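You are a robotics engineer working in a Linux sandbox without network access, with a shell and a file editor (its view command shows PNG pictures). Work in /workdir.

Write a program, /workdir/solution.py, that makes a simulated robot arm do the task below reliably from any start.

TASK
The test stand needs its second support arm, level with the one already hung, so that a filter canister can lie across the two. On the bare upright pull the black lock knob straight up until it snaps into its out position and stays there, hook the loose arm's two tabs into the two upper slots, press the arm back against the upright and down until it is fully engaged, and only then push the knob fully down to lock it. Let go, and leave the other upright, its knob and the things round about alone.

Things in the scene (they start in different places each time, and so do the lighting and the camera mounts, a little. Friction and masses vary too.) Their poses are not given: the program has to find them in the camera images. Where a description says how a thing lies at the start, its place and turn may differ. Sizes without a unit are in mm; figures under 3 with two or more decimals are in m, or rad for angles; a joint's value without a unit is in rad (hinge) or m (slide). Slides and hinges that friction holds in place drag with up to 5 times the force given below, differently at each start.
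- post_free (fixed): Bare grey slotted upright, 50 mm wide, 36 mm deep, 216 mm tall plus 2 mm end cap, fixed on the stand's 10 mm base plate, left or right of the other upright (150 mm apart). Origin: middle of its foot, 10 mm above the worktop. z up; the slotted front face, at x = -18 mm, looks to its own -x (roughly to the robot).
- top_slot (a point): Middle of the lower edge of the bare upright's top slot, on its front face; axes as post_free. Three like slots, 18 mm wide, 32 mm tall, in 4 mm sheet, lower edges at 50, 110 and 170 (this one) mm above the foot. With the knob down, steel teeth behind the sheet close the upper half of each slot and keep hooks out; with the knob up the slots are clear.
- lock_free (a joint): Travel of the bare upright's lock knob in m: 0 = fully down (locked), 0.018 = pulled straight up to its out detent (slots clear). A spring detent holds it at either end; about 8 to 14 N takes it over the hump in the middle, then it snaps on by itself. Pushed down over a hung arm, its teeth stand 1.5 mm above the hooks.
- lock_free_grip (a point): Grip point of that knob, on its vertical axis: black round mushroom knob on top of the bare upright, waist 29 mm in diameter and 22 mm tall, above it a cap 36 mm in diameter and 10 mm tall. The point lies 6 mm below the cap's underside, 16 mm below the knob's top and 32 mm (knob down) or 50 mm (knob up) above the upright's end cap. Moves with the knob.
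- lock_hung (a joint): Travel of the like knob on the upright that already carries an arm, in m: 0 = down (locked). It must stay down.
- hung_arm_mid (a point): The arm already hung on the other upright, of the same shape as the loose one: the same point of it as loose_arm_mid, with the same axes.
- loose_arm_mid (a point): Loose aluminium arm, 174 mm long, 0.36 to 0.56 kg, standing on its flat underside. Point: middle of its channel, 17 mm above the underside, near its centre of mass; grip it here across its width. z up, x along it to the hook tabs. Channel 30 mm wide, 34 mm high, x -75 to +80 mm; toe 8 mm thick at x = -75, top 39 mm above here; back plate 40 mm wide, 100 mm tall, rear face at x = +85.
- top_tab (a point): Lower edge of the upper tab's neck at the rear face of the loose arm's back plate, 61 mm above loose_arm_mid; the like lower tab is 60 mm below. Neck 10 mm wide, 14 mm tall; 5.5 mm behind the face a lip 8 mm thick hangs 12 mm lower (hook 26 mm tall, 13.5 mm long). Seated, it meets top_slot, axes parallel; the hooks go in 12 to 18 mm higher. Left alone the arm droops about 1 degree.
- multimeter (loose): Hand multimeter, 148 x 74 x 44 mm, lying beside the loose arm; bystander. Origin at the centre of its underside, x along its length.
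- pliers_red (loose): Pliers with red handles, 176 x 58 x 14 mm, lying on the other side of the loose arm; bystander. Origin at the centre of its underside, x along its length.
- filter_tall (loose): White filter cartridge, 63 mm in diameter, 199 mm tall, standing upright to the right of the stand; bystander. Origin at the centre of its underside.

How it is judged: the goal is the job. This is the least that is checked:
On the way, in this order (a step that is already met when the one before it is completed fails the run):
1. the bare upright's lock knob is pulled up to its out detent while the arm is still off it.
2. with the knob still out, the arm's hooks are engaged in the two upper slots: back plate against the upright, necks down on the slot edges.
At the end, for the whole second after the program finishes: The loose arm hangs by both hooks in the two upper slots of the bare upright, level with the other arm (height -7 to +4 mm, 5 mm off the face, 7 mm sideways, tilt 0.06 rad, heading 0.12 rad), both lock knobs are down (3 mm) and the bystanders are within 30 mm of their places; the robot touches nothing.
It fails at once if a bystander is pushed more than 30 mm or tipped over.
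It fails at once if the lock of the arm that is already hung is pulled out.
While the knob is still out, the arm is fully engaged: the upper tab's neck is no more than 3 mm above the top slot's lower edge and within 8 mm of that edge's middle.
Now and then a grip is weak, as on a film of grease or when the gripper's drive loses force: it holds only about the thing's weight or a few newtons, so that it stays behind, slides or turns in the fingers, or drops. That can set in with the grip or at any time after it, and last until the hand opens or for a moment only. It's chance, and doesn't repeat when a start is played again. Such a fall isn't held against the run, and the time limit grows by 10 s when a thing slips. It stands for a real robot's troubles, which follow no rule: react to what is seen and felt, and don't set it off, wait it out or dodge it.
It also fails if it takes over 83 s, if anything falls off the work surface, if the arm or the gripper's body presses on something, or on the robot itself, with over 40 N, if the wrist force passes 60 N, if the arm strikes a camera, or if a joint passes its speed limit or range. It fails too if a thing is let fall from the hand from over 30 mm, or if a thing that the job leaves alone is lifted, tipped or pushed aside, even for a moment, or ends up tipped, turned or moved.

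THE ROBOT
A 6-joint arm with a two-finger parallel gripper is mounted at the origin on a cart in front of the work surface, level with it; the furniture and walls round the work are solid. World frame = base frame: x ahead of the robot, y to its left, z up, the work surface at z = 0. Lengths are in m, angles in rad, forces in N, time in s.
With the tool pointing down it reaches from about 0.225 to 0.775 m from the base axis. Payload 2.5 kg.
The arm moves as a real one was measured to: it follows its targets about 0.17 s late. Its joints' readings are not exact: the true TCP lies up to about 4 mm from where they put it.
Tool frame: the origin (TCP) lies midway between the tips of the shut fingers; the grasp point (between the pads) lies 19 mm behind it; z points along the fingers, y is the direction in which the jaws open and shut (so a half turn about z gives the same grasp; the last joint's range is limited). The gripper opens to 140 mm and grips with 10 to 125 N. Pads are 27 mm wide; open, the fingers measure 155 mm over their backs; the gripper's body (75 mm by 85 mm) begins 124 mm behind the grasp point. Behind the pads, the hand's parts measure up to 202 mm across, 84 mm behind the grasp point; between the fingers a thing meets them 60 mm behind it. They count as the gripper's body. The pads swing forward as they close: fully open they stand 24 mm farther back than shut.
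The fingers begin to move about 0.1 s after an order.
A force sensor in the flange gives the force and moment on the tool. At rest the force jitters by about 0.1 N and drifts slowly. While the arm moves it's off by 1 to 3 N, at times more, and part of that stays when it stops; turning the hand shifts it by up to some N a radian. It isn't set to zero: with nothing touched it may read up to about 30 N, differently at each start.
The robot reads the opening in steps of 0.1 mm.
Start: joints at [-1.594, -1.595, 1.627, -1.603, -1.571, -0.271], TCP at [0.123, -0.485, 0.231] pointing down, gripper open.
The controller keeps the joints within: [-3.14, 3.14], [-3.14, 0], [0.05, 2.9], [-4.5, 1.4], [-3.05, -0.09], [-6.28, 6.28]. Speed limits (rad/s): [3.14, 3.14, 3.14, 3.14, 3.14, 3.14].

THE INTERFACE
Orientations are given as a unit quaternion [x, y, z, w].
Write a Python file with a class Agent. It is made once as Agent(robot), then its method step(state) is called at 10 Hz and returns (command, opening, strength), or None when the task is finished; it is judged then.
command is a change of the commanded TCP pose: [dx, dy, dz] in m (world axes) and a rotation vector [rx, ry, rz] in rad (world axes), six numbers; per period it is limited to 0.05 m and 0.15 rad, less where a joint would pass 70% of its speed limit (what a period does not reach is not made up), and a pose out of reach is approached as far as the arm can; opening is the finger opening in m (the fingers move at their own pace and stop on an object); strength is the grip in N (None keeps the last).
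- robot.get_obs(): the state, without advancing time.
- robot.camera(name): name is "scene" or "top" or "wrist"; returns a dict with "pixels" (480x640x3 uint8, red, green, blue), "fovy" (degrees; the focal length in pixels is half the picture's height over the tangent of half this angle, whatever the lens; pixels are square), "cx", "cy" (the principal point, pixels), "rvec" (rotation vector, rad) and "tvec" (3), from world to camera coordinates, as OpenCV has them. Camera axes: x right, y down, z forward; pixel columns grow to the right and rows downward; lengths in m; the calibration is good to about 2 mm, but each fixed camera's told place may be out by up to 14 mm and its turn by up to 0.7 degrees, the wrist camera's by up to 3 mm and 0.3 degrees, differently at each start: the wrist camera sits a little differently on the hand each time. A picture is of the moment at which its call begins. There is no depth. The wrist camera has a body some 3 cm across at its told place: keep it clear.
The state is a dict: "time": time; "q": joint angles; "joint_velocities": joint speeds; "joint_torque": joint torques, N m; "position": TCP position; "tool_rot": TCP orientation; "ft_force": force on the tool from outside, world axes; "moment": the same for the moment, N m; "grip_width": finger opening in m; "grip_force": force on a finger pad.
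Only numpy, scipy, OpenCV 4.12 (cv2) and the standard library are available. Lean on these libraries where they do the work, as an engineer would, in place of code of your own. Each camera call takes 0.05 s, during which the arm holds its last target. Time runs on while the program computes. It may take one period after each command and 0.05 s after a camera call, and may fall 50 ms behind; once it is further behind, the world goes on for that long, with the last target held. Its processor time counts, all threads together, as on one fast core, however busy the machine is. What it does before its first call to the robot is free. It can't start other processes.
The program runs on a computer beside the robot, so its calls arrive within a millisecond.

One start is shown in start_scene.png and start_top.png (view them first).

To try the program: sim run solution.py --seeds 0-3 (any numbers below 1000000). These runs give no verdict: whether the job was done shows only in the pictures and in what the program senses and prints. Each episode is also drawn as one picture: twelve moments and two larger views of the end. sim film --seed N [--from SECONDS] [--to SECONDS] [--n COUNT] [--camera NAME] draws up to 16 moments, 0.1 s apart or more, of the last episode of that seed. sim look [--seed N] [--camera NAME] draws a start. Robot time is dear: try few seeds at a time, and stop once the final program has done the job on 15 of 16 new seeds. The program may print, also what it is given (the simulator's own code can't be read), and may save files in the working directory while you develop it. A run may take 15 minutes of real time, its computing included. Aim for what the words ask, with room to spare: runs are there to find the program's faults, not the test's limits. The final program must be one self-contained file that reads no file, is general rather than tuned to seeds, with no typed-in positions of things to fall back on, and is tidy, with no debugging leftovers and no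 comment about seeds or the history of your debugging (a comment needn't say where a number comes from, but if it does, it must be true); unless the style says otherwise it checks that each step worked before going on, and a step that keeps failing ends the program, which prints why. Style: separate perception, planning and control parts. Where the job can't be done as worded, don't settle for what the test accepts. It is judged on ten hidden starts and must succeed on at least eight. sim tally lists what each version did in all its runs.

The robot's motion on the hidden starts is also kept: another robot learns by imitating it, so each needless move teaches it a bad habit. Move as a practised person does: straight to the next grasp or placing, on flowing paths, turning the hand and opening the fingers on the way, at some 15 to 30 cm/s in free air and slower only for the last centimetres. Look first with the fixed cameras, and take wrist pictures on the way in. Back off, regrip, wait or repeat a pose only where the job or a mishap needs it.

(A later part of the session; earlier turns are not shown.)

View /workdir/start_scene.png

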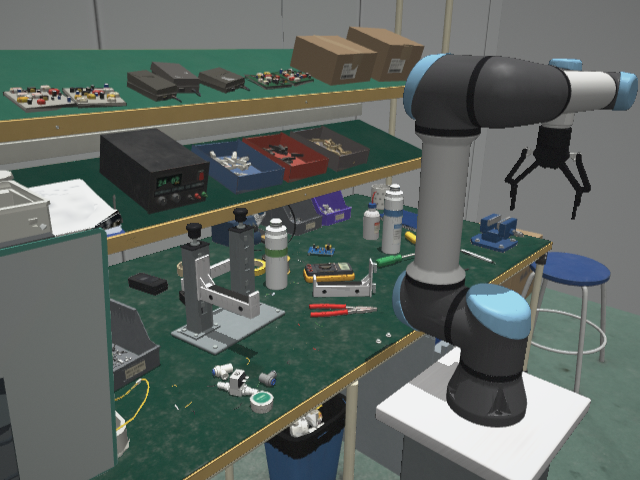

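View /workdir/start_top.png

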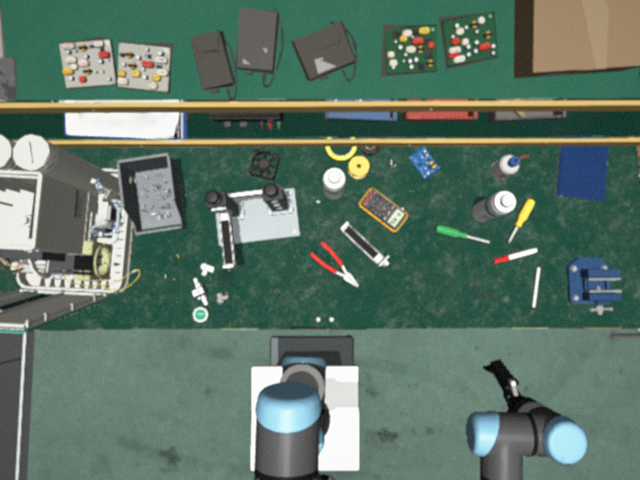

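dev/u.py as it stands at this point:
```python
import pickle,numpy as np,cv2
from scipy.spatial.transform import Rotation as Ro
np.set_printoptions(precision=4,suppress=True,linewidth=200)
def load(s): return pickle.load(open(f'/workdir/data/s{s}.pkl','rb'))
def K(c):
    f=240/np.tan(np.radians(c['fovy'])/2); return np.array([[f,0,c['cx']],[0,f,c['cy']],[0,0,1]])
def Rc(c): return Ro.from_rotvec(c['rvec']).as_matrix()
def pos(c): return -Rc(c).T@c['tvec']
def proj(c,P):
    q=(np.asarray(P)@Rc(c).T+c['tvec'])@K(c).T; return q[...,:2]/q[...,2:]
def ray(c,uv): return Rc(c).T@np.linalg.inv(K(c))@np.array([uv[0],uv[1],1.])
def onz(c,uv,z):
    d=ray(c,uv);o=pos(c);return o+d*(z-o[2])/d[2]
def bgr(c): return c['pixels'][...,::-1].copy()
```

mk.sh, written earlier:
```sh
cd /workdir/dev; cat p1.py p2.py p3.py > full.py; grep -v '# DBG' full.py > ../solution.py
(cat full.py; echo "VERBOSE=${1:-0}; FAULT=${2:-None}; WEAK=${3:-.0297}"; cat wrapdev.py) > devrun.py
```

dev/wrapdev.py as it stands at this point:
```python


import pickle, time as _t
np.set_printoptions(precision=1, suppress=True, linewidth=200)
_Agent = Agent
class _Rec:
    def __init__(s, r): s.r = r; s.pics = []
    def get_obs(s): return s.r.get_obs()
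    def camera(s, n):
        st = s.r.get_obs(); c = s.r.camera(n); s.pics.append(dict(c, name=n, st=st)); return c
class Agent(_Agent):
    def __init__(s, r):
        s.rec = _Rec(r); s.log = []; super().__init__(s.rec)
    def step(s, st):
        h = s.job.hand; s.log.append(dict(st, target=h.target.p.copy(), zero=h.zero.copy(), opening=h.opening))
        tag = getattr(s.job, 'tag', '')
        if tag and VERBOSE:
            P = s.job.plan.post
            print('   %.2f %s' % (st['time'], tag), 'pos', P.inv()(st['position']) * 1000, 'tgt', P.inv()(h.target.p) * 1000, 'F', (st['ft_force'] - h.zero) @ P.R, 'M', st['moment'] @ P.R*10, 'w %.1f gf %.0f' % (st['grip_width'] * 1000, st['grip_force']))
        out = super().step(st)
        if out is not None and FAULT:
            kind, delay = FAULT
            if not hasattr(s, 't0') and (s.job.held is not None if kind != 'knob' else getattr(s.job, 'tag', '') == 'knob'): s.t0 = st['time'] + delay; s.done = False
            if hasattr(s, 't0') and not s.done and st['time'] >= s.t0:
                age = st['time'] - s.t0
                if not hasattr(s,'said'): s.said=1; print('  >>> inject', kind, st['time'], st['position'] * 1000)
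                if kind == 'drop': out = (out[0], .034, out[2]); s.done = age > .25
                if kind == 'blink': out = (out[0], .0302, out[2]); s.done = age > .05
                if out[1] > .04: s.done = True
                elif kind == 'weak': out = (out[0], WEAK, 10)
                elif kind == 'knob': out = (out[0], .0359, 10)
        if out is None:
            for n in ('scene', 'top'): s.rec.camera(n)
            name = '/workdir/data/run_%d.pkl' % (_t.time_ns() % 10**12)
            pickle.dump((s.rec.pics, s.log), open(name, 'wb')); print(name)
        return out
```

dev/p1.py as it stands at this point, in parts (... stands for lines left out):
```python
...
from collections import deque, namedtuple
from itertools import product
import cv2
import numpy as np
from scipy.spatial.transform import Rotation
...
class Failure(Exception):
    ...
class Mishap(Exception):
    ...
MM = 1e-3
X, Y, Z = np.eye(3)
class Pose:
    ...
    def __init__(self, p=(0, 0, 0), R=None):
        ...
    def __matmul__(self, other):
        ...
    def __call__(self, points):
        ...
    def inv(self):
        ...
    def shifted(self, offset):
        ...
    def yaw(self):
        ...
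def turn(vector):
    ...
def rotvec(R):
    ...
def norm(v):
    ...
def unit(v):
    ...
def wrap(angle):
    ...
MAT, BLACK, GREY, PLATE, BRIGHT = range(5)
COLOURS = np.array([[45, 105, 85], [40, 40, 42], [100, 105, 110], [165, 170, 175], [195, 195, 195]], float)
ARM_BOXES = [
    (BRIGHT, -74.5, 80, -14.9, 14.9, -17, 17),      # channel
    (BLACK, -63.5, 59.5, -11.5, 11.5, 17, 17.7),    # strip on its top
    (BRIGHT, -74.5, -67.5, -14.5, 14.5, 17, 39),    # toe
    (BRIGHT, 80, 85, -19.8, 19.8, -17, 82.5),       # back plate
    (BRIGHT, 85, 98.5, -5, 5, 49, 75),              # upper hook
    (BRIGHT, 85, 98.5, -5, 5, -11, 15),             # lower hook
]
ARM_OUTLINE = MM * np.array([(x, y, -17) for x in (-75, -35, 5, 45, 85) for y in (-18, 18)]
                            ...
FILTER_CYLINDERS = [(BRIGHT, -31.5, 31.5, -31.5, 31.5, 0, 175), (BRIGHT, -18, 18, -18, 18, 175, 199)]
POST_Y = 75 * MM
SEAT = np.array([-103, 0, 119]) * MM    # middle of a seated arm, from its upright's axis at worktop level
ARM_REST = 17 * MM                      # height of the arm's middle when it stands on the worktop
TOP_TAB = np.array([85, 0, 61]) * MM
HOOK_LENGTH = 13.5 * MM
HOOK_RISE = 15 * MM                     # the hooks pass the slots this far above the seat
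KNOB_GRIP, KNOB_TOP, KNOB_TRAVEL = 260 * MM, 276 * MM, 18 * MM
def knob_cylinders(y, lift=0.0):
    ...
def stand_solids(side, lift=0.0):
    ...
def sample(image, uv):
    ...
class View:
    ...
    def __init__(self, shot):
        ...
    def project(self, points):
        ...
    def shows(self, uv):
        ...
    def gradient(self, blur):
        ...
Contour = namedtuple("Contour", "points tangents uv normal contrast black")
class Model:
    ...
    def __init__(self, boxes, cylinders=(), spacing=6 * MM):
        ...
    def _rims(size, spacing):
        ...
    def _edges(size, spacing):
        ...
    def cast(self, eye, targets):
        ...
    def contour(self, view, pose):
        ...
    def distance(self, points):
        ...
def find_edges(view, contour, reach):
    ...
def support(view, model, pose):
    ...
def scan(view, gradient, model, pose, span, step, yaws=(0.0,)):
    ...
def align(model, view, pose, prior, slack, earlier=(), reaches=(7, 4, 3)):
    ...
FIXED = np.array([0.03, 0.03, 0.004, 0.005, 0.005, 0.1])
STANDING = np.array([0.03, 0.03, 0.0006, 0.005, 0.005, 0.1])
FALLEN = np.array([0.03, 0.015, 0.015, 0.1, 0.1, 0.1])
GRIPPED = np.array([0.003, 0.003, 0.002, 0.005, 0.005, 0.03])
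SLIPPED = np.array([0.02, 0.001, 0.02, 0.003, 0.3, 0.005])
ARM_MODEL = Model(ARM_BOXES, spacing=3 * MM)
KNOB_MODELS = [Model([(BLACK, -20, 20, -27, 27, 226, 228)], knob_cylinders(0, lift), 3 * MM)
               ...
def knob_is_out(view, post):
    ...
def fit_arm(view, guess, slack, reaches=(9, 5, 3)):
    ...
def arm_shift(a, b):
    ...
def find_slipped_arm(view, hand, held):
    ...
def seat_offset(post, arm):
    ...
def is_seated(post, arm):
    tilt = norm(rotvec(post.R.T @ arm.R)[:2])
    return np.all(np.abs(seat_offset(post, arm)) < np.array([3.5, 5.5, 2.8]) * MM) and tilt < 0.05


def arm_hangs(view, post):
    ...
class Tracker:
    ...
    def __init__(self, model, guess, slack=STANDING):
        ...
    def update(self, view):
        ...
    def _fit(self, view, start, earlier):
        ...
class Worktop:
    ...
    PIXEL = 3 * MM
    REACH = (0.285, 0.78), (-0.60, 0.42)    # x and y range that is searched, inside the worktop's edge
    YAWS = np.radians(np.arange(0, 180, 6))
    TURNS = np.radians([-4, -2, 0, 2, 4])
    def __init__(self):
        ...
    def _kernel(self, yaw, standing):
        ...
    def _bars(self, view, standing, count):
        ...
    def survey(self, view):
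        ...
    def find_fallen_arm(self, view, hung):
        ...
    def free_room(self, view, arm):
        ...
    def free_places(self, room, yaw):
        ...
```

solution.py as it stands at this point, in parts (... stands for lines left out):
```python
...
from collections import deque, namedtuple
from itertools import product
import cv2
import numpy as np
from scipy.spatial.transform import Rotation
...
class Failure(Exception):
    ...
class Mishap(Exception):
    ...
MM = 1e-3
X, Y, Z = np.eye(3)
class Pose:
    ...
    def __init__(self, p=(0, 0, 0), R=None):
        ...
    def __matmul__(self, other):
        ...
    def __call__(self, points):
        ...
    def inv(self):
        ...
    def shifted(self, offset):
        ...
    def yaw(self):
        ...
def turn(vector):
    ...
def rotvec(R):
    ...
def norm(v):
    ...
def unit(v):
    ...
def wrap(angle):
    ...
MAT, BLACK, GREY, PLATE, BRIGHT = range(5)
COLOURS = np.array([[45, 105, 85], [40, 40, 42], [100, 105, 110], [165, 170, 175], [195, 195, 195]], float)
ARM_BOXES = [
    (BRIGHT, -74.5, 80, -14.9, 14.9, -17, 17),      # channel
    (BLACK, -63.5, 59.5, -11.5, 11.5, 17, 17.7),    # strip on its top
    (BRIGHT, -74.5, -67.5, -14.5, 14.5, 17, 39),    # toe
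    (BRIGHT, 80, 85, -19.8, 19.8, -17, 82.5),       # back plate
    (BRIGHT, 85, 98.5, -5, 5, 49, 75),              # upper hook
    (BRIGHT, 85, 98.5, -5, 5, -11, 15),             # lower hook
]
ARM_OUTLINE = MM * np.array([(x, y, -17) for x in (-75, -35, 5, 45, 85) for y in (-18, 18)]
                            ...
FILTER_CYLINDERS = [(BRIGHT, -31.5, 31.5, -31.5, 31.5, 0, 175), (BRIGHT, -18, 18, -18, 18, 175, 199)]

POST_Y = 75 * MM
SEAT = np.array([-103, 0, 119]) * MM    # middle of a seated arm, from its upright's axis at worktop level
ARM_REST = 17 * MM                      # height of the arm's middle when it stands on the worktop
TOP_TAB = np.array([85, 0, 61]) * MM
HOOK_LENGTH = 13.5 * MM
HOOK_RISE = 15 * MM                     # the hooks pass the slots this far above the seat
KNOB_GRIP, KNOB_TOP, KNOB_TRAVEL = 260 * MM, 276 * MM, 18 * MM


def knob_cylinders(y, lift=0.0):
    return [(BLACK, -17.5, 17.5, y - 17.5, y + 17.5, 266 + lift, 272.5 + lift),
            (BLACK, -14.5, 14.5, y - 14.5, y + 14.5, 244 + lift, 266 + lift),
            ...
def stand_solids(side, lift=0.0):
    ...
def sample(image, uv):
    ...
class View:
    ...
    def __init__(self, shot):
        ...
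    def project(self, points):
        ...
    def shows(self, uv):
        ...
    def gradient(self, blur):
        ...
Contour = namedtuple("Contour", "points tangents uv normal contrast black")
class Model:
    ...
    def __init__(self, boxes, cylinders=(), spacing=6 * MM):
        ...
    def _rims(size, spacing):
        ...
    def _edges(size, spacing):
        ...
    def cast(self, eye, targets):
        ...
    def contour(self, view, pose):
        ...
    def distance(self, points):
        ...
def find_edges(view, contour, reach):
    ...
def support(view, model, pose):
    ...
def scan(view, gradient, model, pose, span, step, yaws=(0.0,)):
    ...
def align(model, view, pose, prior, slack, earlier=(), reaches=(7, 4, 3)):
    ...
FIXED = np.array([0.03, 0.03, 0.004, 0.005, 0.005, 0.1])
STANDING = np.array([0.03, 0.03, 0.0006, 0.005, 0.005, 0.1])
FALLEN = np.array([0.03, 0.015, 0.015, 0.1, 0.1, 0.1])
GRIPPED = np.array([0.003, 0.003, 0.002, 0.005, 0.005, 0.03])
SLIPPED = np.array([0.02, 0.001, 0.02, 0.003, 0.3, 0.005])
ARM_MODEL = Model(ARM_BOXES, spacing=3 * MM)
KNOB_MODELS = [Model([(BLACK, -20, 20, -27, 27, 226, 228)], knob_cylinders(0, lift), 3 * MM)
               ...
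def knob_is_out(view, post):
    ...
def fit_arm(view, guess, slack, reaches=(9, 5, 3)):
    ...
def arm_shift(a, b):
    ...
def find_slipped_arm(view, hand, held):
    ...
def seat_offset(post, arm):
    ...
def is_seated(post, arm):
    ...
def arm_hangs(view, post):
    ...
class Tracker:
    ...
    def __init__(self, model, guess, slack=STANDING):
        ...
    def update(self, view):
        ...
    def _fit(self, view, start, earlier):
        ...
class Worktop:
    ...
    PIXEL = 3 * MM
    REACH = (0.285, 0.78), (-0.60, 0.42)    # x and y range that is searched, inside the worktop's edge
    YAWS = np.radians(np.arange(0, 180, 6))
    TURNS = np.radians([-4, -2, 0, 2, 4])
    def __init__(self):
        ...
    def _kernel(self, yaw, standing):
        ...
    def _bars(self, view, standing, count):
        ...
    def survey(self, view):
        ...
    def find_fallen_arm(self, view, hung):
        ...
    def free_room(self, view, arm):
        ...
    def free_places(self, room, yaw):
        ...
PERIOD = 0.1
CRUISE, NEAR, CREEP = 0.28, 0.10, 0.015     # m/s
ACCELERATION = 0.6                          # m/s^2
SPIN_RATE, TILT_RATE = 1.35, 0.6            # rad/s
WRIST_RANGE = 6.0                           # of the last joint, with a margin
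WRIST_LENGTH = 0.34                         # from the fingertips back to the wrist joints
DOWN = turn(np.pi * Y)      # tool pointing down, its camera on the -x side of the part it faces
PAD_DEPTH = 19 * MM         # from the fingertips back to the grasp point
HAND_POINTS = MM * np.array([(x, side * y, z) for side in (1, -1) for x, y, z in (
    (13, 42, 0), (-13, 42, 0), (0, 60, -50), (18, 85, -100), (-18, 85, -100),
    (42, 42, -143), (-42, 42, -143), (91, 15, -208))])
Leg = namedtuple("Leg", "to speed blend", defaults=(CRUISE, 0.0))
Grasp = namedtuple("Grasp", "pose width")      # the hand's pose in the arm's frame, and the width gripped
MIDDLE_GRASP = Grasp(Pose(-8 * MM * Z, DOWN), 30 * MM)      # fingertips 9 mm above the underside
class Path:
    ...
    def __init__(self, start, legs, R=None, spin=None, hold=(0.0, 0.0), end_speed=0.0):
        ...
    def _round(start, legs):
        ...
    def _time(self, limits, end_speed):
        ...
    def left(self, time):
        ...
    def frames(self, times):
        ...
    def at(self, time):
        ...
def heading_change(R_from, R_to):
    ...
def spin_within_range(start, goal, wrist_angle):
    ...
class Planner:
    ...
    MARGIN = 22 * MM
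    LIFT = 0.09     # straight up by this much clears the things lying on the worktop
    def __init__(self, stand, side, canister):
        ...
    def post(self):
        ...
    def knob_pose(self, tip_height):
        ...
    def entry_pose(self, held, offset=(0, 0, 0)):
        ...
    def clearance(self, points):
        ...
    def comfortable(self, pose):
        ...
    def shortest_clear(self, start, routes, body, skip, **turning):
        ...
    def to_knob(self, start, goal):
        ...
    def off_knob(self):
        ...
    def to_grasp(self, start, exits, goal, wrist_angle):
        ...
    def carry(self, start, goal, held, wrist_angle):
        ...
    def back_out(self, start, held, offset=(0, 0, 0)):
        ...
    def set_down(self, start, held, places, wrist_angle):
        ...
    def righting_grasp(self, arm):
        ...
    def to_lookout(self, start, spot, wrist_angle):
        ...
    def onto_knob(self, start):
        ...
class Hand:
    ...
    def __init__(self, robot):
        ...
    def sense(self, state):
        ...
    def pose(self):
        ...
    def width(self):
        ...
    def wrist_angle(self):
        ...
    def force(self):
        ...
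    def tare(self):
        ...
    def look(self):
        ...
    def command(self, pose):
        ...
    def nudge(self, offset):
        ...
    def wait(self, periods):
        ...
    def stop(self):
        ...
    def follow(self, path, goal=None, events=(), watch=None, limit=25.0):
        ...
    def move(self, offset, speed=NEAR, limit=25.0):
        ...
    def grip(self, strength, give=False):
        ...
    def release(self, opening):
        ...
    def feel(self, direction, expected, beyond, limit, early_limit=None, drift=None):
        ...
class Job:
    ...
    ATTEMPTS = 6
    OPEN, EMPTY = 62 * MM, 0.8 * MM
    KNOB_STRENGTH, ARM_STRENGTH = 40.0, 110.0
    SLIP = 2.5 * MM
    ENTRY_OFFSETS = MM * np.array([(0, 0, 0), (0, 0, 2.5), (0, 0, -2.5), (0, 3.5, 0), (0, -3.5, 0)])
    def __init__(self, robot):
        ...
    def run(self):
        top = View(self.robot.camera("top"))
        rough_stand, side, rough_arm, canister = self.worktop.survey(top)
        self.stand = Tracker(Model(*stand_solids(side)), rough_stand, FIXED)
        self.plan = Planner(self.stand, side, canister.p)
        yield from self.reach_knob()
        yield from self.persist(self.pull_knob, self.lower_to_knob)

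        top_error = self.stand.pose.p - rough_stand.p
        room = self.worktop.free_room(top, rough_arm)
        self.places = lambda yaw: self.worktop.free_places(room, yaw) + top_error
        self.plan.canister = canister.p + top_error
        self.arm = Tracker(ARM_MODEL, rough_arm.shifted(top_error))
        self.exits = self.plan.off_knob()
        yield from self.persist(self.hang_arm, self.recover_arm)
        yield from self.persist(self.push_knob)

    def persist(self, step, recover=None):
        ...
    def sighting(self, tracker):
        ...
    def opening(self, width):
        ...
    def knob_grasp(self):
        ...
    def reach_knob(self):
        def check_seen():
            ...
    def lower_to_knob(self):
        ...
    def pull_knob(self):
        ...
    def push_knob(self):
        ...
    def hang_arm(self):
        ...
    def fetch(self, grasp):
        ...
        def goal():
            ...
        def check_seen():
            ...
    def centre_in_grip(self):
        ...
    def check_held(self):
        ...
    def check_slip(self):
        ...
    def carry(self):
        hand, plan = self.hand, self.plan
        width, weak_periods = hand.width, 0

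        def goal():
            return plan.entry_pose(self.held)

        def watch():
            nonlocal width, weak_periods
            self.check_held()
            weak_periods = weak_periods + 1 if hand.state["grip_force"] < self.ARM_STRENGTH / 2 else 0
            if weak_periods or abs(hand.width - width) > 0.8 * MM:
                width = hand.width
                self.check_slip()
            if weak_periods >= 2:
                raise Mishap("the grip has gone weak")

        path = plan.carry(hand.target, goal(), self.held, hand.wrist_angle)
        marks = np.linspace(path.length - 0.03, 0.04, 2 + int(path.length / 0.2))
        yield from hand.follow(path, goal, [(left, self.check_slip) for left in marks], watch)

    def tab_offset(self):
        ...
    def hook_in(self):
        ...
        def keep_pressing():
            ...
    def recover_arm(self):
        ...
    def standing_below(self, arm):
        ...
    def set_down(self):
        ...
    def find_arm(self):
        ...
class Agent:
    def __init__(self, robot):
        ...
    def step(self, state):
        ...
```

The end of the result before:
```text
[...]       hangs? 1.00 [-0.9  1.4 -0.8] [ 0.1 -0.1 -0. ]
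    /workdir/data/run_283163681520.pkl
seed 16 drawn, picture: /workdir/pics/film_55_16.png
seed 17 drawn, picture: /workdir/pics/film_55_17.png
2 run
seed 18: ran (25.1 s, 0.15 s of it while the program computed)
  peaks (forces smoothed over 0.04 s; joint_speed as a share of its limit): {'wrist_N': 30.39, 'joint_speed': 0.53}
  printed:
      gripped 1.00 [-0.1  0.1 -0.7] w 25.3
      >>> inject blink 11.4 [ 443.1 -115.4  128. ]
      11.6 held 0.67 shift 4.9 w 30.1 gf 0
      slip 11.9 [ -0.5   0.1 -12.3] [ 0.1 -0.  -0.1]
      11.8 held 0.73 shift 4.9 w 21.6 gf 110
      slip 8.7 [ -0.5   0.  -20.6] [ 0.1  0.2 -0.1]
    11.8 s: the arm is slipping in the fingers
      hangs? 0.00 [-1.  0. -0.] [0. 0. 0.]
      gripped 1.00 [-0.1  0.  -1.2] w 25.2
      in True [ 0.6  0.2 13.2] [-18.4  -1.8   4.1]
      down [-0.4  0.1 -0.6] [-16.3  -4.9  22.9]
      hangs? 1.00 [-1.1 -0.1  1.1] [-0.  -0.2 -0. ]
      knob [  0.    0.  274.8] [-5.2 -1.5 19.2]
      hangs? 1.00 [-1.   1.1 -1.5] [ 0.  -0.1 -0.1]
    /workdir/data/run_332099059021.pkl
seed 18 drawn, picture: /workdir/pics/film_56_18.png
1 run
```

```bash
cd /workdir/dev; sed -i 's/np.array(\[3.5, 5.5, 2.8\])/np.array([3.5, 5.5, 3.0])/' p1.py; python - <<'E'
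s=open('wrapdev.py').read()
s=s.replace("                if kind == 'drop'","""                if kind == 'off':
                    s.done = True; pl = s.job.plan; f = pl.entry_pose; pl.entry_pose = lambda h, o=(0, 0, 0): f(h, np.array(o) + WEAK)
                if kind == 'drop'""")
open('wrapdev.py','w').write(s)
E
F='see \[\|held 1.00\|route\|knob s'
sh mk.sh 0 "('off',0.0)" "np.array([0,0,.0052])"; (cd ..; sim run dev/devrun.py --seeds 20 | grep -v "$F")
sh mk.sh 0 "('off',0.0)" "np.array([0,.006,0])"; (cd ..; sim run dev/devrun.py --seeds 23 | grep -v "$F")
python - <<'E'
from u import *
im=np.full((600,1800,3),255,'uint8')
for k,f in enumerate(('272207868844','527870513392')):
    p,l=pickle.load(open(f'../data/run_{f}.pkl','rb'));t=np.array([s['time'] for s in l]);P=np.array([s['position'] for s in l]);v=np.linalg.norm(np.diff(P,axis=0),axis=1)/np.diff(t)
    for y in(0,.1,.2,.3): cv2.line(im,(0,int(290+300*k-y*900)),(1800,int(290+300*k-y*900)),(200,200,200))
    cv2.polylines(im,[np.c_[t[1:]*85,290+300*k-v*900].astype(np.int32)],0,(200,0,0),2)
    cv2.polylines(im,[np.c_[t*85,290+300*k-np.array([s['grip_width'] for s in l])*900].astype(np.int32)],0,(0,0,200),1)
cv2.imwrite('../a.png',im)
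E
```

View /workdir/a.png

```text
seed 20: ran (19.97 s, 0.17 s of it while the program computed)
  peaks (forces smoothed over 0.04 s; joint_speed as a share of its limit): {'wrist_N': 24.66, 'joint_speed': 0.6}
  printed:
      gripped 1.00 [-0.6 -0.3 -0.1] w 25.3
      >>> inject off 9.275 [ 472.7 -255.2   11.7]
      in True [-0.1  0.1 18.8] [-15.    0.2   2.8]
      down [-0.9  0.1  0.2] [-19.2  -0.5  20.9]
      hangs? 1.00 [-1.6 -0.3  1.5] [-0.  -0.2 -0.1]
      knob [ -0.   -0.  275.7] [-4.5  0.5 15.3]
      hangs? 1.00 [-0.8  0.3 -0.6] [ 0.  -0.2 -0.1]
    /workdir/data/run_440743026179.pkl
seed 20 drawn, picture: /workdir/pics/film_57_20.png
1 run
seed 23: ran (22.66 s, 0.16 s of it while the program computed)
  peaks (forces smoothed over 0.04 s; joint_speed as a share of its limit): {'wrist_N': 29.89, 'joint_speed': 0.56}
  printed:
      gripped 1.00 [ 0.1 -0.1 -0.6] w 25.1
      >>> inject off 9.0583 [ 480.2 -210.7   13.1]
      in True [-13.    6.1  13.2] [-21.3  -1.3   3.7]
    The hooks did not go in; trying again.
      in True [-13.    6.1  15.6] [-20.1  -0.5   4.8]
    The hooks did not go in; trying again.
      in True [-13.    6.1  10.6] [-20.7  -1.3   4.4]
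    The hooks did not go in; trying again.
      in True [-13.1   9.6  13.1] [-20.   -0.5   5.8]
    The hooks did not go in; trying again.
      in True [ 0.1  2.5 13.7] [-11.5  -1.5   2.4]
      down [-0.6  2.5 -0.7] [-20.8  -3.7  28.7]
      hangs? 1.00 [-1.4  2.4  0.8] [ 0.  -0.2  0.1]
      knob [ -0.   -0.1 274.1] [-6.  -0.1 16.9]
      hangs? 1.00 [-0.7  3.9 -1.1] [ 0.1 -0.1 -0. ]
    /workdir/data/run_477378496863.pkl
seed 23 drawn, picture: /workdir/pics/film_58_23.png
1 run
```

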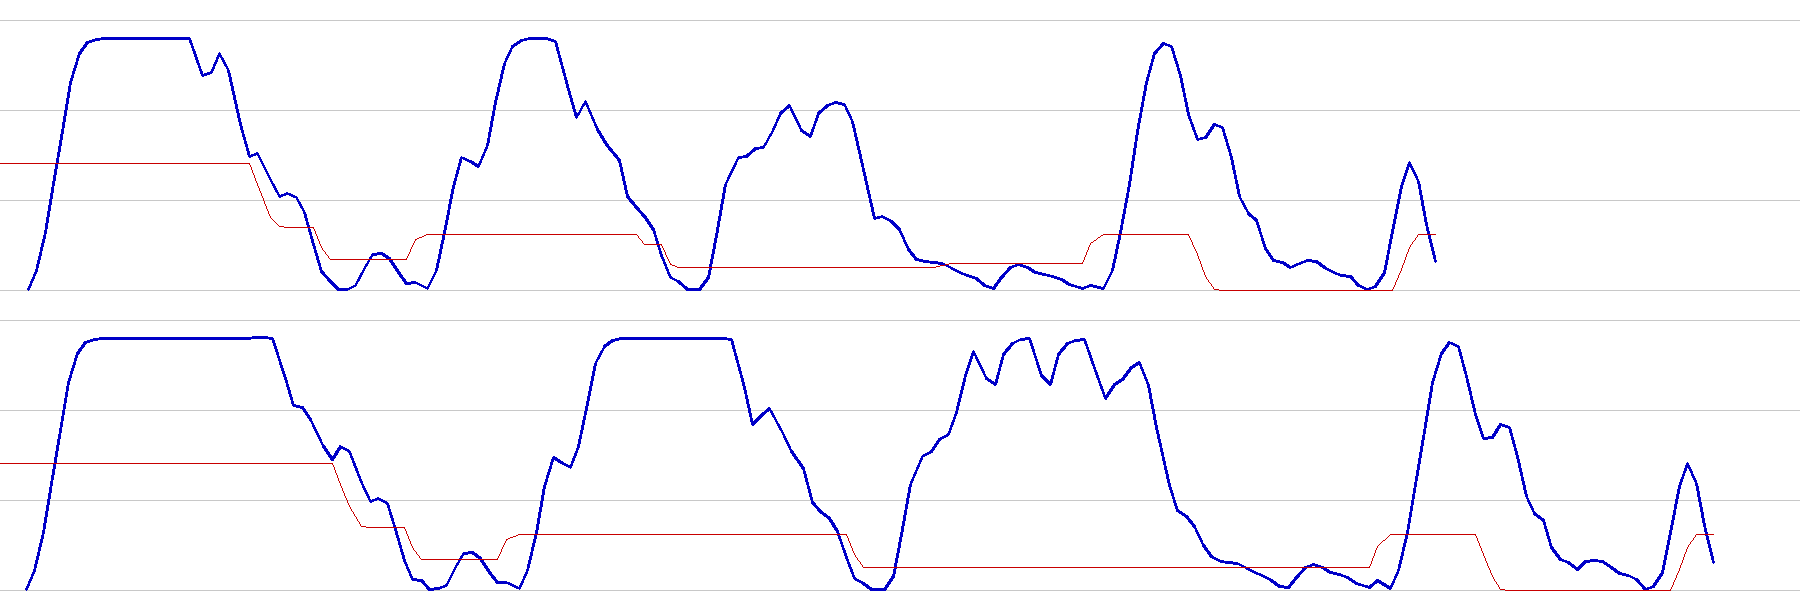

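```bash
cd /workdir/dev; python - <<'E'
s=open('p1.py').read()
s=s.replace("HOOK_RISE = 15 * MM                     # the hooks pass the slots this far above the seat","HOOK_RISE = 15.8 * MM                   # entry height above the seat: mid-slot, plus the robot's sag")
open('p1.py','w').write(s)
s=open('p3.py').read()
s=s.replace("2 + int(path.length / 0.2)","2 + int(path.length / 0.3)")
s=s.replace('''        yield from self.persist(self.push_knob)
''','''        yield from self.persist(self.push_knob)
        print("Done: the arm hangs in its seat and the knob is down.")
''')
open('p3.py','w').write(s)
E
sh mk.sh; cd ..; wc -l solution.py; awk 'length>120' solution.py; sed -n '/^# -* planning/,$p' solution.py
```

```text
1179 solution.py
# ------------------------------------------------------------------ planning

PERIOD = 0.1
CRUISE, NEAR, CREEP = 0.28, 0.10, 0.015     # m/s
ACCELERATION = 0.6                          # m/s^2
SPIN_RATE, TILT_RATE = 1.35, 0.6            # rad/s
WRIST_RANGE = 6.0                           # of the last joint, with a margin
WRIST_LENGTH = 0.34                         # from the fingertips back to the wrist joints

DOWN = turn(np.pi * Y)      # tool pointing down, its camera on the -x side of the part it faces
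PAD_DEPTH = 19 * MM         # from the fingertips back to the grasp point
HAND_POINTS = MM * np.array([(x, side * y, z) for side in (1, -1) for x, y, z in (
    (13, 42, 0), (-13, 42, 0), (0, 60, -50), (18, 85, -100), (-18, 85, -100),
    (42, 42, -143), (-42, 42, -143), (91, 15, -208))])

Leg = namedtuple("Leg", "to speed blend", defaults=(CRUISE, 0.0))
Grasp = namedtuple("Grasp", "pose width")      # the hand's pose in the arm's frame, and the width gripped

MIDDLE_GRASP = Grasp(Pose(-8 * MM * Z, DOWN), 30 * MM)      # fingertips 9 mm above the underside


class Path:
    """Timed path along straight legs with rounded corners.

    The hand turns to `R` on the way, between `hold[0]` after the start and `hold[1]` before the end,
    by `spin` about the vertical (the short way round if not given).
    """

    def __init__(self, start, legs, R=None, spin=None, hold=(0.0, 0.0), end_speed=0.0):
        self.start = start
        self.end = Pose(legs[-1].to, start.R if R is None else R)
        self.spin = heading_change(start.R, self.end.R) if spin is None else spin
        self.tilt = rotvec(turn(-self.spin * Z) @ self.end.R @ start.R.T)
        self.points, limits = self._round(start.p, legs)
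        self.along = np.r_[0, np.cumsum(norm(np.diff(self.points, axis=0)))]
        self.length = self.along[-1]
        window = min(hold[0], 0.3 * self.length), max(self.length - hold[1], 0.6 * self.length)
        turning = (self.along >= window[0]) & (self.along <= window[1])
        needed = 1.25 * np.hypot(self.spin / SPIN_RATE, norm(self.tilt) / TILT_RATE)
        while True:
            self.times = self._time(limits, end_speed)
            self.turn_times = np.interp(window, self.along, self.times)
            if np.ptp(self.turn_times) >= needed:
                break
            limits[turning] = np.minimum(limits[turning], 0.93 * limits[turning].max())
        self.duration = self.times[-1]

    @staticmethod
    def _round(start, legs):
        corners = np.array([start] + [leg.to for leg in legs])
        lengths = norm(np.diff(corners, axis=0))
        directions = unit(np.diff(corners, axis=0))
        points, limits, taken = [start[None]], [[legs[0].speed]], 0.0
        for i, leg in enumerate(legs):
            last = i == len(legs) - 1
            cut = 0.0 if last else min(leg.blend, lengths[i] - taken, lengths[i + 1] * 0.6)
            straight = lengths[i] - taken - cut
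            if straight > 1e-6 or last:
                t = np.linspace(taken, taken + straight, int(straight / (2 * MM)) + 4)[1:, None]
                points.append(corners[i] + t * directions[i])
                limits.append(np.full(len(t), leg.speed))
            if cut > 0:
                t = np.linspace(0, 1, int(cut / MM) + 4)[1:, None]
                points.append(corners[i + 1] + cut * (t ** 2 * directions[i + 1] - (1 - t) ** 2 * directions[i]))
                limits.append(leg.speed + t[:, 0] * (legs[i + 1].speed - leg.speed))
            taken = cut
        return np.concatenate(points), np.concatenate(limits)

    def _time(self, limits, end_speed):
        steps = np.maximum(np.diff(self.along), 1e-9)
        bend = norm(np.diff(unit(np.diff(self.points, axis=0)), axis=0)) / steps[1:]
        square = np.minimum(limits ** 2, np.r_[0, ACCELERATION / (bend + 1e-9), end_speed ** 2])
        gain = 2 * ACCELERATION * self.along
        square = np.minimum.accumulate(square - gain) + gain
        square = np.minimum.accumulate((square + gain)[::-1])[::-1] - gain
        speed = np.sqrt(np.maximum(square, 1e-8))
        return np.r_[0, np.cumsum(2 * steps / (speed[1:] + speed[:-1]))]

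    def left(self, time):
        return self.length - np.interp(time, self.times, self.along)

    def frames(self, times):
        """Positions and orientations at several times."""
        u = np.clip((times - self.turn_times[0]) / max(np.ptp(self.turn_times), 1e-6), 0, 1)
        edge = np.minimum(u, 1 - u)
        eased = np.where(edge < 0.2, edge ** 2 / 0.32, (edge - 0.1) / 0.8)
        share = np.where(u < 0.5, eased, 1 - eased)[:, None]
        return (np.transpose([np.interp(times, self.times, axis) for axis in self.points.T]),
                turn(share * self.spin * Z) @ turn(share * self.tilt) @ self.start.R)

    def at(self, time):
        points, orientations = self.frames(np.array([time]))
        return Pose(points[0], orientations[0])


def heading_change(R_from, R_to):
    """Turn about the vertical contained in the rotation from one orientation to another."""
    quaternion = Rotation.from_matrix(R_to @ R_from.T).as_quat()
    return wrap(2 * np.arctan2(quaternion[2], quaternion[3]))


def spin_within_range(start, goal, wrist_angle):
    """The shorter turn about the vertical that keeps the last joint in range."""
    spin = heading_change(start.R, goal.R)
    swing = wrap(np.arctan2(goal.p[1], goal.p[0]) - np.arctan2(start.p[1], start.p[0]))
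    wrist_angle += swing - spin
    return spin + 2 * np.pi * np.sign(wrist_angle) if abs(wrist_angle) > WRIST_RANGE else spin


class Planner:
    """Routes between the hand's stations, clear of the stand and the filter."""

    MARGIN = 22 * MM
    LIFT = 0.09     # straight up by this much clears the things lying on the worktop

    def __init__(self, stand, side, canister):
        self.stand, self.side, self.canister = stand, side, canister

    @property
    def post(self):
        return self.stand.pose @ Pose(self.side * POST_Y * Y)

    def knob_pose(self, tip_height):
        return self.post @ Pose(tip_height * Z, DOWN)

    def entry_pose(self, held, offset=(0, 0, 0)):
        """Hand pose that puts the hooks level with the slots and just in front of them."""
        return self.post @ Pose(SEAT + HOOK_RISE * Z - (HOOK_LENGTH + 4 * MM) * X + offset) @ held.inv()

    def clearance(self, points):
        beside = np.maximum(norm(points[:, :2] - self.canister[:2]) - 34 * MM, 0)
        above = np.maximum(points[:, 2] - 199 * MM, 0)
        return min(np.hypot(beside, above).min(), self.stand.model.distance(self.stand.pose.inv()(points)))

    def comfortable(self, pose):
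        """Whether the hand and wrist have room, and are well within reach, in this pose."""
        wrist = pose(-WRIST_LENGTH * Z)
        return (0.3 < norm(wrist[:2]) < 0.68 and wrist[0] < 0.64 and self.clearance(wrist[None]) > 0.09
                and self.clearance(pose(HAND_POINTS)) > 10 * MM)

    def shortest_clear(self, start, routes, body, skip, **turning):
        """Shortest route that keeps the tool-frame points `body` clear, leaving out `skip` at its two ends."""
        best = -1.0, None
        for legs in sorted(routes, key=lambda legs: norm(np.diff([start.p] + [l.to for l in legs], axis=0)).sum()):
            path = Path(start, legs, **turning)
            marks = np.linspace(min(skip[0], path.length / 2), max(path.length - skip[1], path.length / 2), 30)
            points, orientations = path.frames(np.interp(marks, path.along, path.times))
            clearance = self.clearance((body @ orientations.transpose(0, 2, 1) + points[:, None]).reshape(-1, 3))
            if clearance > best[0] + MM:
                best = clearance, path
            if clearance >= self.MARGIN:
                break
        return best[1]

    def to_knob(self, start, goal):
        """In from the front and above, so that the wrist camera sees the whole stand."""
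        ahead = self.post.R @ X
        legs = [Leg(goal.p - 0.13 * ahead + 0.06 * Z, CRUISE, 0.15),
                Leg(goal.p - 0.035 * ahead + 0.035 * Z, 0.18, 0.03), Leg(goal.p, NEAR)]
        return Path(start, legs, goal.R, hold=(0.0, 0.15))

    def off_knob(self):
        """Ways for the open fingers to leave the pulled knob."""
        out = Leg(self.post((-0.055, 0, 0.30)), CRUISE, 0.05)
        return [[out]] + [[out, Leg(self.post((-back, -0.14, height)), CRUISE, 0.1)]
                          for back, height in product((0.10, 0.14), (0.25, 0.29))]

    def to_grasp(self, start, exits, goal, wrist_angle):
        """Out by one of the `exits`, over whatever is in the way and in along the fingers."""
        back = -goal.R @ Z
        spin = spin_within_range(start, goal, wrist_angle)
        last = [Leg(goal.p + 0.025 * back, 0.2), Leg(goal.p, 0.08)]
        routes = [out + [Leg(goal.p + height * back, CRUISE, 0.7 * height)] + last
                  for out in exits for height in (0.13, 0.17, 0.21, 0.25, 0.29)]
        if norm(goal.inv()(start.p)[:2]) < 0.02 and abs(spin) < 0.3:
            routes.append(last if norm(goal.p - start.p) > 0.035 else last[1:])
        return self.shortest_clear(start, routes, HAND_POINTS, (0.07, 0.0), R=goal.R, spin=spin, hold=(0.04, 0.08))

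    def carry(self, start, goal, held, wrist_angle):
        """Lift the arm, take it across as low as is safe and bring it square up to the slots."""
        front = goal.p - self.post.R @ X * 0.035
        last = [Leg(front, CRUISE, 0.05), Leg(goal.p, 0.07)]
        routes = []
        for lift in (self.LIFT, 0.15, 0.23):
            first = Leg(start.p + lift * Z, CRUISE, lift - 0.04)
            routes.append([first] + last)
            for back, aside, rise in product((0.0, 0.015), (0.09, 0.2), (0.0, 0.05, 0.075, 0.1)):
                routes.append([first, Leg(front + self.post.R @ (-back, -aside, rise), CRUISE, 0.07)] + last)
        return self.shortest_clear(start, routes, np.r_[HAND_POINTS, held(ARM_OUTLINE)], (0.03, 0.045), R=goal.R,
                                   spin=spin_within_range(start, goal, wrist_angle), hold=(0.06, 0.06),
                                   end_speed=2 * CREEP)

    def back_out(self, start, held, offset=(0, 0, 0)):
        """Up to the entry level and straight out of the slots."""
        goal = self.entry_pose(held, offset)
        return Path(start, [Leg(np.r_[start.p[:2], goal.p[2]], 0.04), Leg(goal.p, 0.05)], goal.R)

    def set_down(self, start, held, places, wrist_angle):
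        """Bring the arm, upright, to just above the nearest suitable place.

        `places(yaw)` lists free places; the arm keeps its heading if the hand can stand that.
        """
        arm = start @ held
        body = np.r_[HAND_POINTS, held(ARM_OUTLINE)]
        for change in np.radians([0, 30, -30, 60, -60, 90, -90, 135, -135, 180]):
            R = turn((arm.yaw + change) * Z)
            free = places(arm.yaw + change)
            for place in free[np.argsort(norm(free - arm.p))][:200:4]:
                goal = Pose(place + (ARM_REST + 10 * MM) * Z, R) @ held.inv()
                if not self.comfortable(goal) or self.clearance(goal(body)) < self.MARGIN:
                    continue
                across = norm((goal.p - start.p)[:2])
                if across < 0.015 and norm(rotvec(goal.R @ start.R.T)) < 0.5:
                    return Path(start, [Leg(goal.p)], goal.R, end_speed=2 * CREEP)
                low = max(start.p[2], goal.p[2] + self.LIFT)
                routes = [[Leg(np.r_[goal.p[:2], level], CRUISE, 0.05), Leg(goal.p, 0.2)]
                          for level in (goal.p[2] + self.LIFT, low, low + 0.07)]
                if start.p[2] < low - 0.01:
                    routes = [[Leg(np.r_[start.p[:2], legs[0].to[2]], CRUISE, 0.03)] + legs for legs in routes]
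                return self.shortest_clear(start, routes, body, (0.03, 0.0), R=goal.R, hold=(0.04, 0.03),
                                           spin=spin_within_range(start, goal, wrist_angle), end_speed=2 * CREEP)
        raise Failure("there is no free place to set the arm down")

    def righting_grasp(self, arm):
        """Grasp of an arm that lies on its side: on the back plate and upper hook, or else on the toe.

        The hand leans so that it stays above the worktop when the arm is rolled upright.
        """
        up = np.sign(arm.R[2, 1]) * Y
        for lean, (spot, width) in product(np.radians([40, 30, 20]), (((89, 0, 58), 19), ((-71, 0, 30), 8))):
            z, x = -np.cos(lean) * up - np.sin(lean) * Z, np.cos(lean) * Z - np.sin(lean) * up
            grasp = Pose((spot - 3 * up) * MM, np.c_[x, np.cross(z, x), z])
            if self.comfortable(arm @ grasp):
                return Grasp(grasp, width * MM)
        raise Failure("the arm has fallen on its side where the hand has no room to right it")

    def to_lookout(self, start, spot, wrist_angle):
        """Up to where the wrist camera overlooks the worktop round `spot`."""
        goal = Pose(np.r_[spot[:2], 0.31], turn(heading_change(DOWN, start.R) * Z) @ DOWN)
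        goal = goal.shifted(-goal.R @ X * 0.07)
        goal.p[:2] *= np.clip(norm(goal.p[:2]), 0.36, 0.62) / norm(goal.p[:2])
        routes = [[Leg(start.p - start.R @ Z * rise, CRUISE, 0.05), Leg(goal.p)] for rise in (0.03, 0.07, 0.15)]
        return self.shortest_clear(start, routes, HAND_POINTS, (0.03, 0.0), R=goal.R, hold=(0.04, 0.0),
                                   spin=spin_within_range(start, goal, wrist_angle))

    def onto_knob(self, start):
        """Up, over the knob and down to just above its top."""
        goal = self.knob_pose(KNOB_TOP + KNOB_TRAVEL + 5 * MM)
        level = goal.p[2] + 0.025
        legs = [Leg(np.r_[goal.p[:2], level], 0.2, 0.025), Leg(goal.p, NEAR)]
        if start.p[2] < level - 0.02:
            legs.insert(0, Leg(np.r_[start.p[:2], level], CRUISE, 0.07))
        return Path(start, legs, goal.R, hold=(0.05, 0.02), end_speed=2 * CREEP)


# ------------------------------------------------------------------- control

class Hand:
    """Keeps the commanded pose and turns motions into commands; each motion is a generator."""

    def __init__(self, robot):
        self.robot = robot
        self.state = robot.get_obs()
        self.target = self.pose
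        self.opening, self.strength = self.width, 30.0
        self.zero = self.state["ft_force"].copy()
        self.trend = self.zero.copy()
        self.recent = deque([self.zero], maxlen=3)

    def sense(self, state):
        self.state = state
        self.recent.append(state["ft_force"])
        self.trend += 0.1 * (state["ft_force"] - self.trend)

    @property
    def pose(self):
        return Pose(self.state["position"], Rotation.from_quat(self.state["tool_rot"]).as_matrix())

    @property
    def width(self):
        return self.state["grip_width"]

    @property
    def wrist_angle(self):
        return self.state["q"][5]

    @property
    def force(self):
        return self.state["ft_force"] - self.zero

    def tare(self):
< truncated lines 293-342 >
...ath.end.p, rotvec(end.R @ path.end.R.T)]
            eased = eased + 0.55 * (wanted - eased)
            applied = applied + 0.7 * (eased - applied)
            time += PERIOD
            pose = path.at(time)
            yield self.command(Pose(pose.p + applied[:3], turn(applied[3:]) @ pose.R))

    def move(self, offset, speed=NEAR, limit=25.0):
        yield from self.follow(Path(self.target, [Leg(self.target.p + offset, speed)]), limit=limit)

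    def grip(self, strength, give=False):
        """Close until the fingers stop; with `give`, the hand yields sideways to centre on a fixed thing."""
        self.opening, self.strength = 0.0, strength
        self.tare()
        across = self.target.R @ Y
        widths = deque([self.width], maxlen=2)
        for count in range(15):
            push = self.force @ across if give else 0.0
            yield self.nudge(across * np.clip(push - np.clip(push, -3, 3), -15, 15) * 0.04 * MM)
            widths.append(self.width)
            if count >= 2 and np.ptp(widths) < 0.4 * MM and abs(push) < 8:
                break

    def release(self, opening):
        """Open, and hold still until the fingers are off the thing."""
        self.opening = opening
        free = min(self.width + 8 * MM, opening - MM)
        for _ in range(8):
            yield self.command(self.target)
            if self.width > free:
                break

    def feel(self, direction, expected, beyond, limit, early_limit=None, drift=None):
        """Advance, slowing towards the `expected` distance, until the opposing force reaches `limit`.

        Gives up `beyond` that distance. `early_limit` holds instead until the last few millimetres;
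        `drift()` is added to every step. Returns whether it touched.
        """
        start = self.pose.p
        touched = False
        while not touched and (self.pose.p - start) @ direction < expected + beyond:
            left = expected - (self.target.p - start) @ direction
            speed = np.clip(4 * left, CREEP, 2 * CREEP)
            yield self.nudge(direction * speed * PERIOD + (drift() if drift else 0))
            early = early_limit and expected - (self.pose.p - start) @ direction > 6 * MM
            touched = -self.force @ direction >= (early_limit if early else limit)
        yield self.nudge(direction * ((self.pose.p - self.target.p) @ direction))
        return touched


# ----------------------------------------------------------------------- job

class Job:
    """The steps of the task, each checked before the next begins."""

    ATTEMPTS = 6
    OPEN, EMPTY = 62 * MM, 0.8 * MM
    KNOB_STRENGTH, ARM_STRENGTH = 40.0, 110.0
    SLIP = 2.5 * MM
    ENTRY_OFFSETS = MM * np.array([(0, 0, 0), (0, 0, 2.5), (0, 0, -2.5), (0, 3.5, 0), (0, -3.5, 0)])

    def __init__(self, robot):
        self.worktop = Worktop()
        self.robot = robot
        self.hand = Hand(robot)
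        self.stand = self.arm = self.plan = None
        self.places = None          # yaw -> free places on the worktop
        self.exits = None           # ways out of where the hand is, for the next fetch
        self.held = None            # the arm's pose in the hand while it is gripped
        self.last_seen = None       # its latest known pose
        self.slips = 0              # within the present grip

    def run(self):
        top = View(self.robot.camera("top"))
        rough_stand, side, rough_arm, canister = self.worktop.survey(top)
        self.stand = Tracker(Model(*stand_solids(side)), rough_stand, FIXED)
        self.plan = Planner(self.stand, side, canister.p)
        yield from self.reach_knob()
        yield from self.persist(self.pull_knob, self.lower_to_knob)

        top_error = self.stand.pose.p - rough_stand.p
        room = self.worktop.free_room(top, rough_arm)
        self.places = lambda yaw: self.worktop.free_places(room, yaw) + top_error
        self.plan.canister = canister.p + top_error
        self.arm = Tracker(ARM_MODEL, rough_arm.shifted(top_error))
        self.exits = self.plan.off_knob()
        yield from self.persist(self.hang_arm, self.recover_arm)
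        yield from self.persist(self.push_knob)
        print("Done: the arm hangs in its seat and the knob is down.")

    def persist(self, step, recover=None):
        """Run a step until it works, with `recover` before each new attempt."""
        for attempt in range(self.ATTEMPTS):
            try:
                if attempt and recover:
                    yield from recover()
                yield from step()
                return
            except Mishap as mishap:
                reason = str(mishap)
                print(f"{self.hand.state['time']:.1f} s: {reason}")
        raise Failure(f"after {self.ATTEMPTS} attempts, {reason}")

    def sighting(self, tracker):
        return lambda: tracker.update(self.hand.look()[0])

    def opening(self, width):
        return lambda: setattr(self.hand, "opening", width)

    # The lock

    def knob_grasp(self):
        return self.plan.knob_pose(KNOB_GRIP - PAD_DEPTH)

    def reach_knob(self):
        def check_seen():
            if not self.stand.matches:
                raise Failure("the wrist camera does not find the stand")

        look = self.sighting(self.stand)
        events = [(0.19, look), (0.11, look), (0.10, self.opening(0.07)), (0.045, look), (0.04, check_seen)]
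        yield from self.hand.follow(self.plan.to_knob(self.hand.target, self.knob_grasp()), self.knob_grasp, events)

    def lower_to_knob(self):
        yield from self.hand.release(self.OPEN)
        yield from self.hand.move(self.knob_grasp().p - self.hand.target.p)

    def pull_knob(self):
        hand = self.hand
        yield from hand.grip(self.KNOB_STRENGTH, give=True)
        yield from hand.move(KNOB_TRAVEL * Z, 0.04, limit=45.0)
        yield from hand.wait(1)
        yield from hand.release(self.OPEN)
        view = hand.look()[0]
        self.stand.model = Model(*stand_solids(self.plan.side, KNOB_TRAVEL))
        self.stand.update(view)
        if not knob_is_out(view, self.plan.post):
            raise Mishap("the knob did not come out")

    def push_knob(self):
        """Push the knob home with the shut fingertips and come away."""
        hand, plan = self.hand, self.plan
        path = plan.onto_knob(hand.target)
        yield from hand.follow(path, events=[(0.13, self.opening(0.0))])
        hand.tare()
        yield from hand.feel(-Z, hand.pose.p[2] - plan.knob_pose(KNOB_TOP).p[2], 6 * MM, 8.0, early_limit=35.0)
        yield from hand.follow(Path(hand.target, [Leg(plan.post((-0.03, 0, 0.325)), 0.2)]),
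                               events=[(0.05, self.opening(self.OPEN))])
        yield from hand.wait(1)
        view = hand.look()[0]
        if knob_is_out(view, plan.post):
            raise Mishap("the knob did not go down")
        if not arm_hangs(view, plan.post):
            raise Failure("the knob is down, but the arm is not seen in its seat")

    # The arm

    def hang_arm(self):
        if is_seated(self.plan.post, self.arm.pose):
            return
        yield from self.fetch(MIDDLE_GRASP)
        self.centre_in_grip()
        if norm(self.tab_offset()) > 25 * MM:
            yield from self.carry()
        yield from self.hook_in()
        self.last_seen, self.held = self.hand.pose @ self.held, None
        yield from self.hand.release(self.OPEN)
        if not arm_hangs(self.hand.look()[0], self.plan.post):
            raise Mishap("the arm does not hang in its seat")

    def fetch(self, grasp):
        """Go to the loose arm and close the fingers on it."""
        hand = self.hand

        def goal():
            return self.arm.pose @ grasp.pose

        def check_seen():
            if not self.arm.matches:
                raise Mishap("the arm is not where it was expected")

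        self.last_seen = self.arm.pose
        look = self.sighting(self.arm)
        path = self.plan.to_grasp(hand.target, self.exits, goal(), hand.wrist_angle)
        marks = {min(left, path.length) for left in (0.16, 0.09, 0.04)}
        events = [(left, look) for left in marks] + [(min(marks) - MM, check_seen)]
        yield from hand.follow(path, goal, events + [(0.02, self.opening(grasp.width + 20 * MM))])
        yield from hand.grip(self.ARM_STRENGTH)
        self.held, self.slips = hand.pose.inv() @ self.arm.pose, 0
        self.check_held()

    def centre_in_grip(self):
        """Measure where the closing fingers have shifted the arm to."""
        view, hand_pose = self.hand.look()
        score, arm = fit_arm(view, hand_pose @ self.held, GRIPPED)
        if score < 0.55:
            raise Mishap("the arm does not sit properly in the fingers")
        self.held = hand_pose.inv() @ arm

    def check_held(self):
        if self.hand.width < self.EMPTY:
            self.held = None
            raise Mishap("the arm has left the fingers")
        self.last_seen = self.hand.pose @ self.held

    def check_slip(self):
        """Look at the arm in the hand. One small slip is allowed for; more calls for a new grip."""
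        self.check_held()
        view, hand_pose = self.hand.look()
        score, arm = fit_arm(view, hand_pose @ self.held, GRIPPED)
        if score > 0.8 and arm_shift(arm, hand_pose @ self.held) < self.SLIP:
            return
        held = find_slipped_arm(view, hand_pose, self.held)
        if held is None:
            raise Mishap("the arm has slipped far in the fingers")
        shift, self.held = arm_shift(held, self.held), held
        self.slips += shift > self.SLIP
        if (self.slips > 1 or shift > 12 * MM) and not is_seated(self.plan.post, hand_pose @ held):
            raise Mishap("the arm is slipping in the fingers")

    def carry(self):
        hand, plan = self.hand, self.plan
        width, weak_periods = hand.width, 0

        def goal():
            return plan.entry_pose(self.held)

        def watch():
            nonlocal width, weak_periods
            self.check_held()
            weak_periods = weak_periods + 1 if hand.state["grip_force"] < self.ARM_STRENGTH / 2 else 0
            if weak_periods or abs(hand.width - width) > 0.8 * MM:
                width = hand.width
                self.check_slip()
            if weak_periods >= 2:
                raise Mishap("the grip has gone weak")

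        path = plan.carry(hand.target, goal(), self.held, hand.wrist_angle)
        marks = np.linspace(path.length - 0.03, 0.04, 2 + int(path.length / 0.3))
        yield from hand.follow(path, goal, [(left, self.check_slip) for left in marks], watch)

    def tab_offset(self):
        return seat_offset(self.plan.post, self.hand.pose @ self.held)

    def hook_in(self):
        """Press the arm back against the upright, then down onto the slots' edges."""
        hand, plan = self.hand, self.plan
        ahead = plan.post.R @ X

        def keep_pressing():
            return ahead * np.clip(4.0 + hand.force @ ahead, -4, 4) * 0.05 * MM

        for attempt, offset in enumerate(self.ENTRY_OFFSETS):
            if attempt:
                yield from hand.follow(plan.back_out(hand.target, self.held, offset), watch=self.check_held)
            hand.tare()
            touched = yield from hand.feel(ahead, -self.tab_offset()[0], 3 * MM, 6.0)
            if not touched or self.tab_offset()[0] < -3 * MM:
                self.check_slip()
            if self.tab_offset()[0] < -3 * MM:
                print("The hooks did not go in; trying again.")
                continue
            yield from hand.feel(-Z, self.tab_offset()[2], 3 * MM, 8.0, drift=keep_pressing)
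            self.check_slip()
            if is_seated(plan.post, hand.pose @ self.held):
                return
            print("The hooks did not go fully down; trying again.")
        raise Mishap("the hooks do not engage")

    # Mishaps with the arm

    def recover_arm(self):
        """Get the arm standing on the worktop, or hanging, with its pose known and the hand free."""
        holding = self.held is not None and self.hand.width >= self.EMPTY
        if holding and self.hand.pose(self.held(ARM_OUTLINE))[:, 2].min() > 6 * MM:
            yield from self.set_down()
        self.held = None
        yield from self.find_arm()
        if abs(self.arm.pose.R[2, 1]) > 0.7:
            yield from self.fetch(self.plan.righting_grasp(self.arm.pose))
            yield from self.set_down()
            self.held = None
            yield from self.hand.release(self.OPEN)
            self.arm = Tracker(ARM_MODEL, self.standing_below(self.last_seen))
            self.exits = [[Leg(self.hand.target((0, 0, -0.08)), CRUISE, 0.04)]]

    def standing_below(self, arm):
        return Pose(np.r_[arm.p[:2], self.stand.pose.p[2] + ARM_REST], turn(arm.yaw * Z))

    def set_down(self):
        hand, plan = self.hand, self.plan
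        offset = self.tab_offset()
        if offset[0] > -HOOK_LENGTH - 15 * MM and norm(offset) < 0.05:
            yield from hand.follow(plan.back_out(hand.target, self.held, -15 * MM * X), watch=self.check_held)
        path = plan.set_down(hand.target, self.held, self.places, hand.wrist_angle)
        yield from hand.follow(path, watch=self.check_held, limit=18.0)
        hand.tare()
        arm = hand.pose @ self.held
        yield from hand.feel(-Z, arm.p[2] - self.standing_below(arm).p[2], 6 * MM, 6.0)
        self.last_seen = hand.pose @ self.held

    def find_arm(self):
        """Look for the arm between the fingers first, then from higher up."""
        hand, plan = self.hand, self.plan
        hand.opening = self.OPEN
        yield from hand.wait(3)
        self.exits = [[]]
        view = hand.look()[0]
        if arm_hangs(view, plan.post):
            self.arm = Tracker(ARM_MODEL, plan.post @ Pose(SEAT))
            return
        for guess, slack in ((self.standing_below(self.last_seen), STANDING), (self.last_seen, FALLEN)):
            self.arm = Tracker(ARM_MODEL, guess, slack)
            self.arm.update(view)
            if self.arm.matches and support(view, ARM_MODEL, self.arm.pose) > 0.8:
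                return
        hung = self.stand.pose(SEAT - plan.side * POST_Y * Y)
        hand.opening = 0.14
        for spot in (self.last_seen.p, self.last_seen.p + 0.12 * (self.last_seen.R @ X)):
            yield from hand.follow(plan.to_lookout(hand.target, spot, hand.wrist_angle))
            pose = self.worktop.find_fallen_arm(hand.look()[0], hung)
            if pose is not None:
                self.arm = Tracker(ARM_MODEL, pose, FALLEN)
                hand.opening = self.OPEN
                return
        raise Failure("the dropped arm is nowhere to be seen")


class Agent:
    def __init__(self, robot):
        self.job = Job(robot)
        self.commands = self.job.run()

    def step(self, state):
        self.job.hand.sense(state)
        try:
            return next(self.commands, None)
        except (Failure, Mishap) as error:
            print(f"Stopped: {error}")
            return None
```

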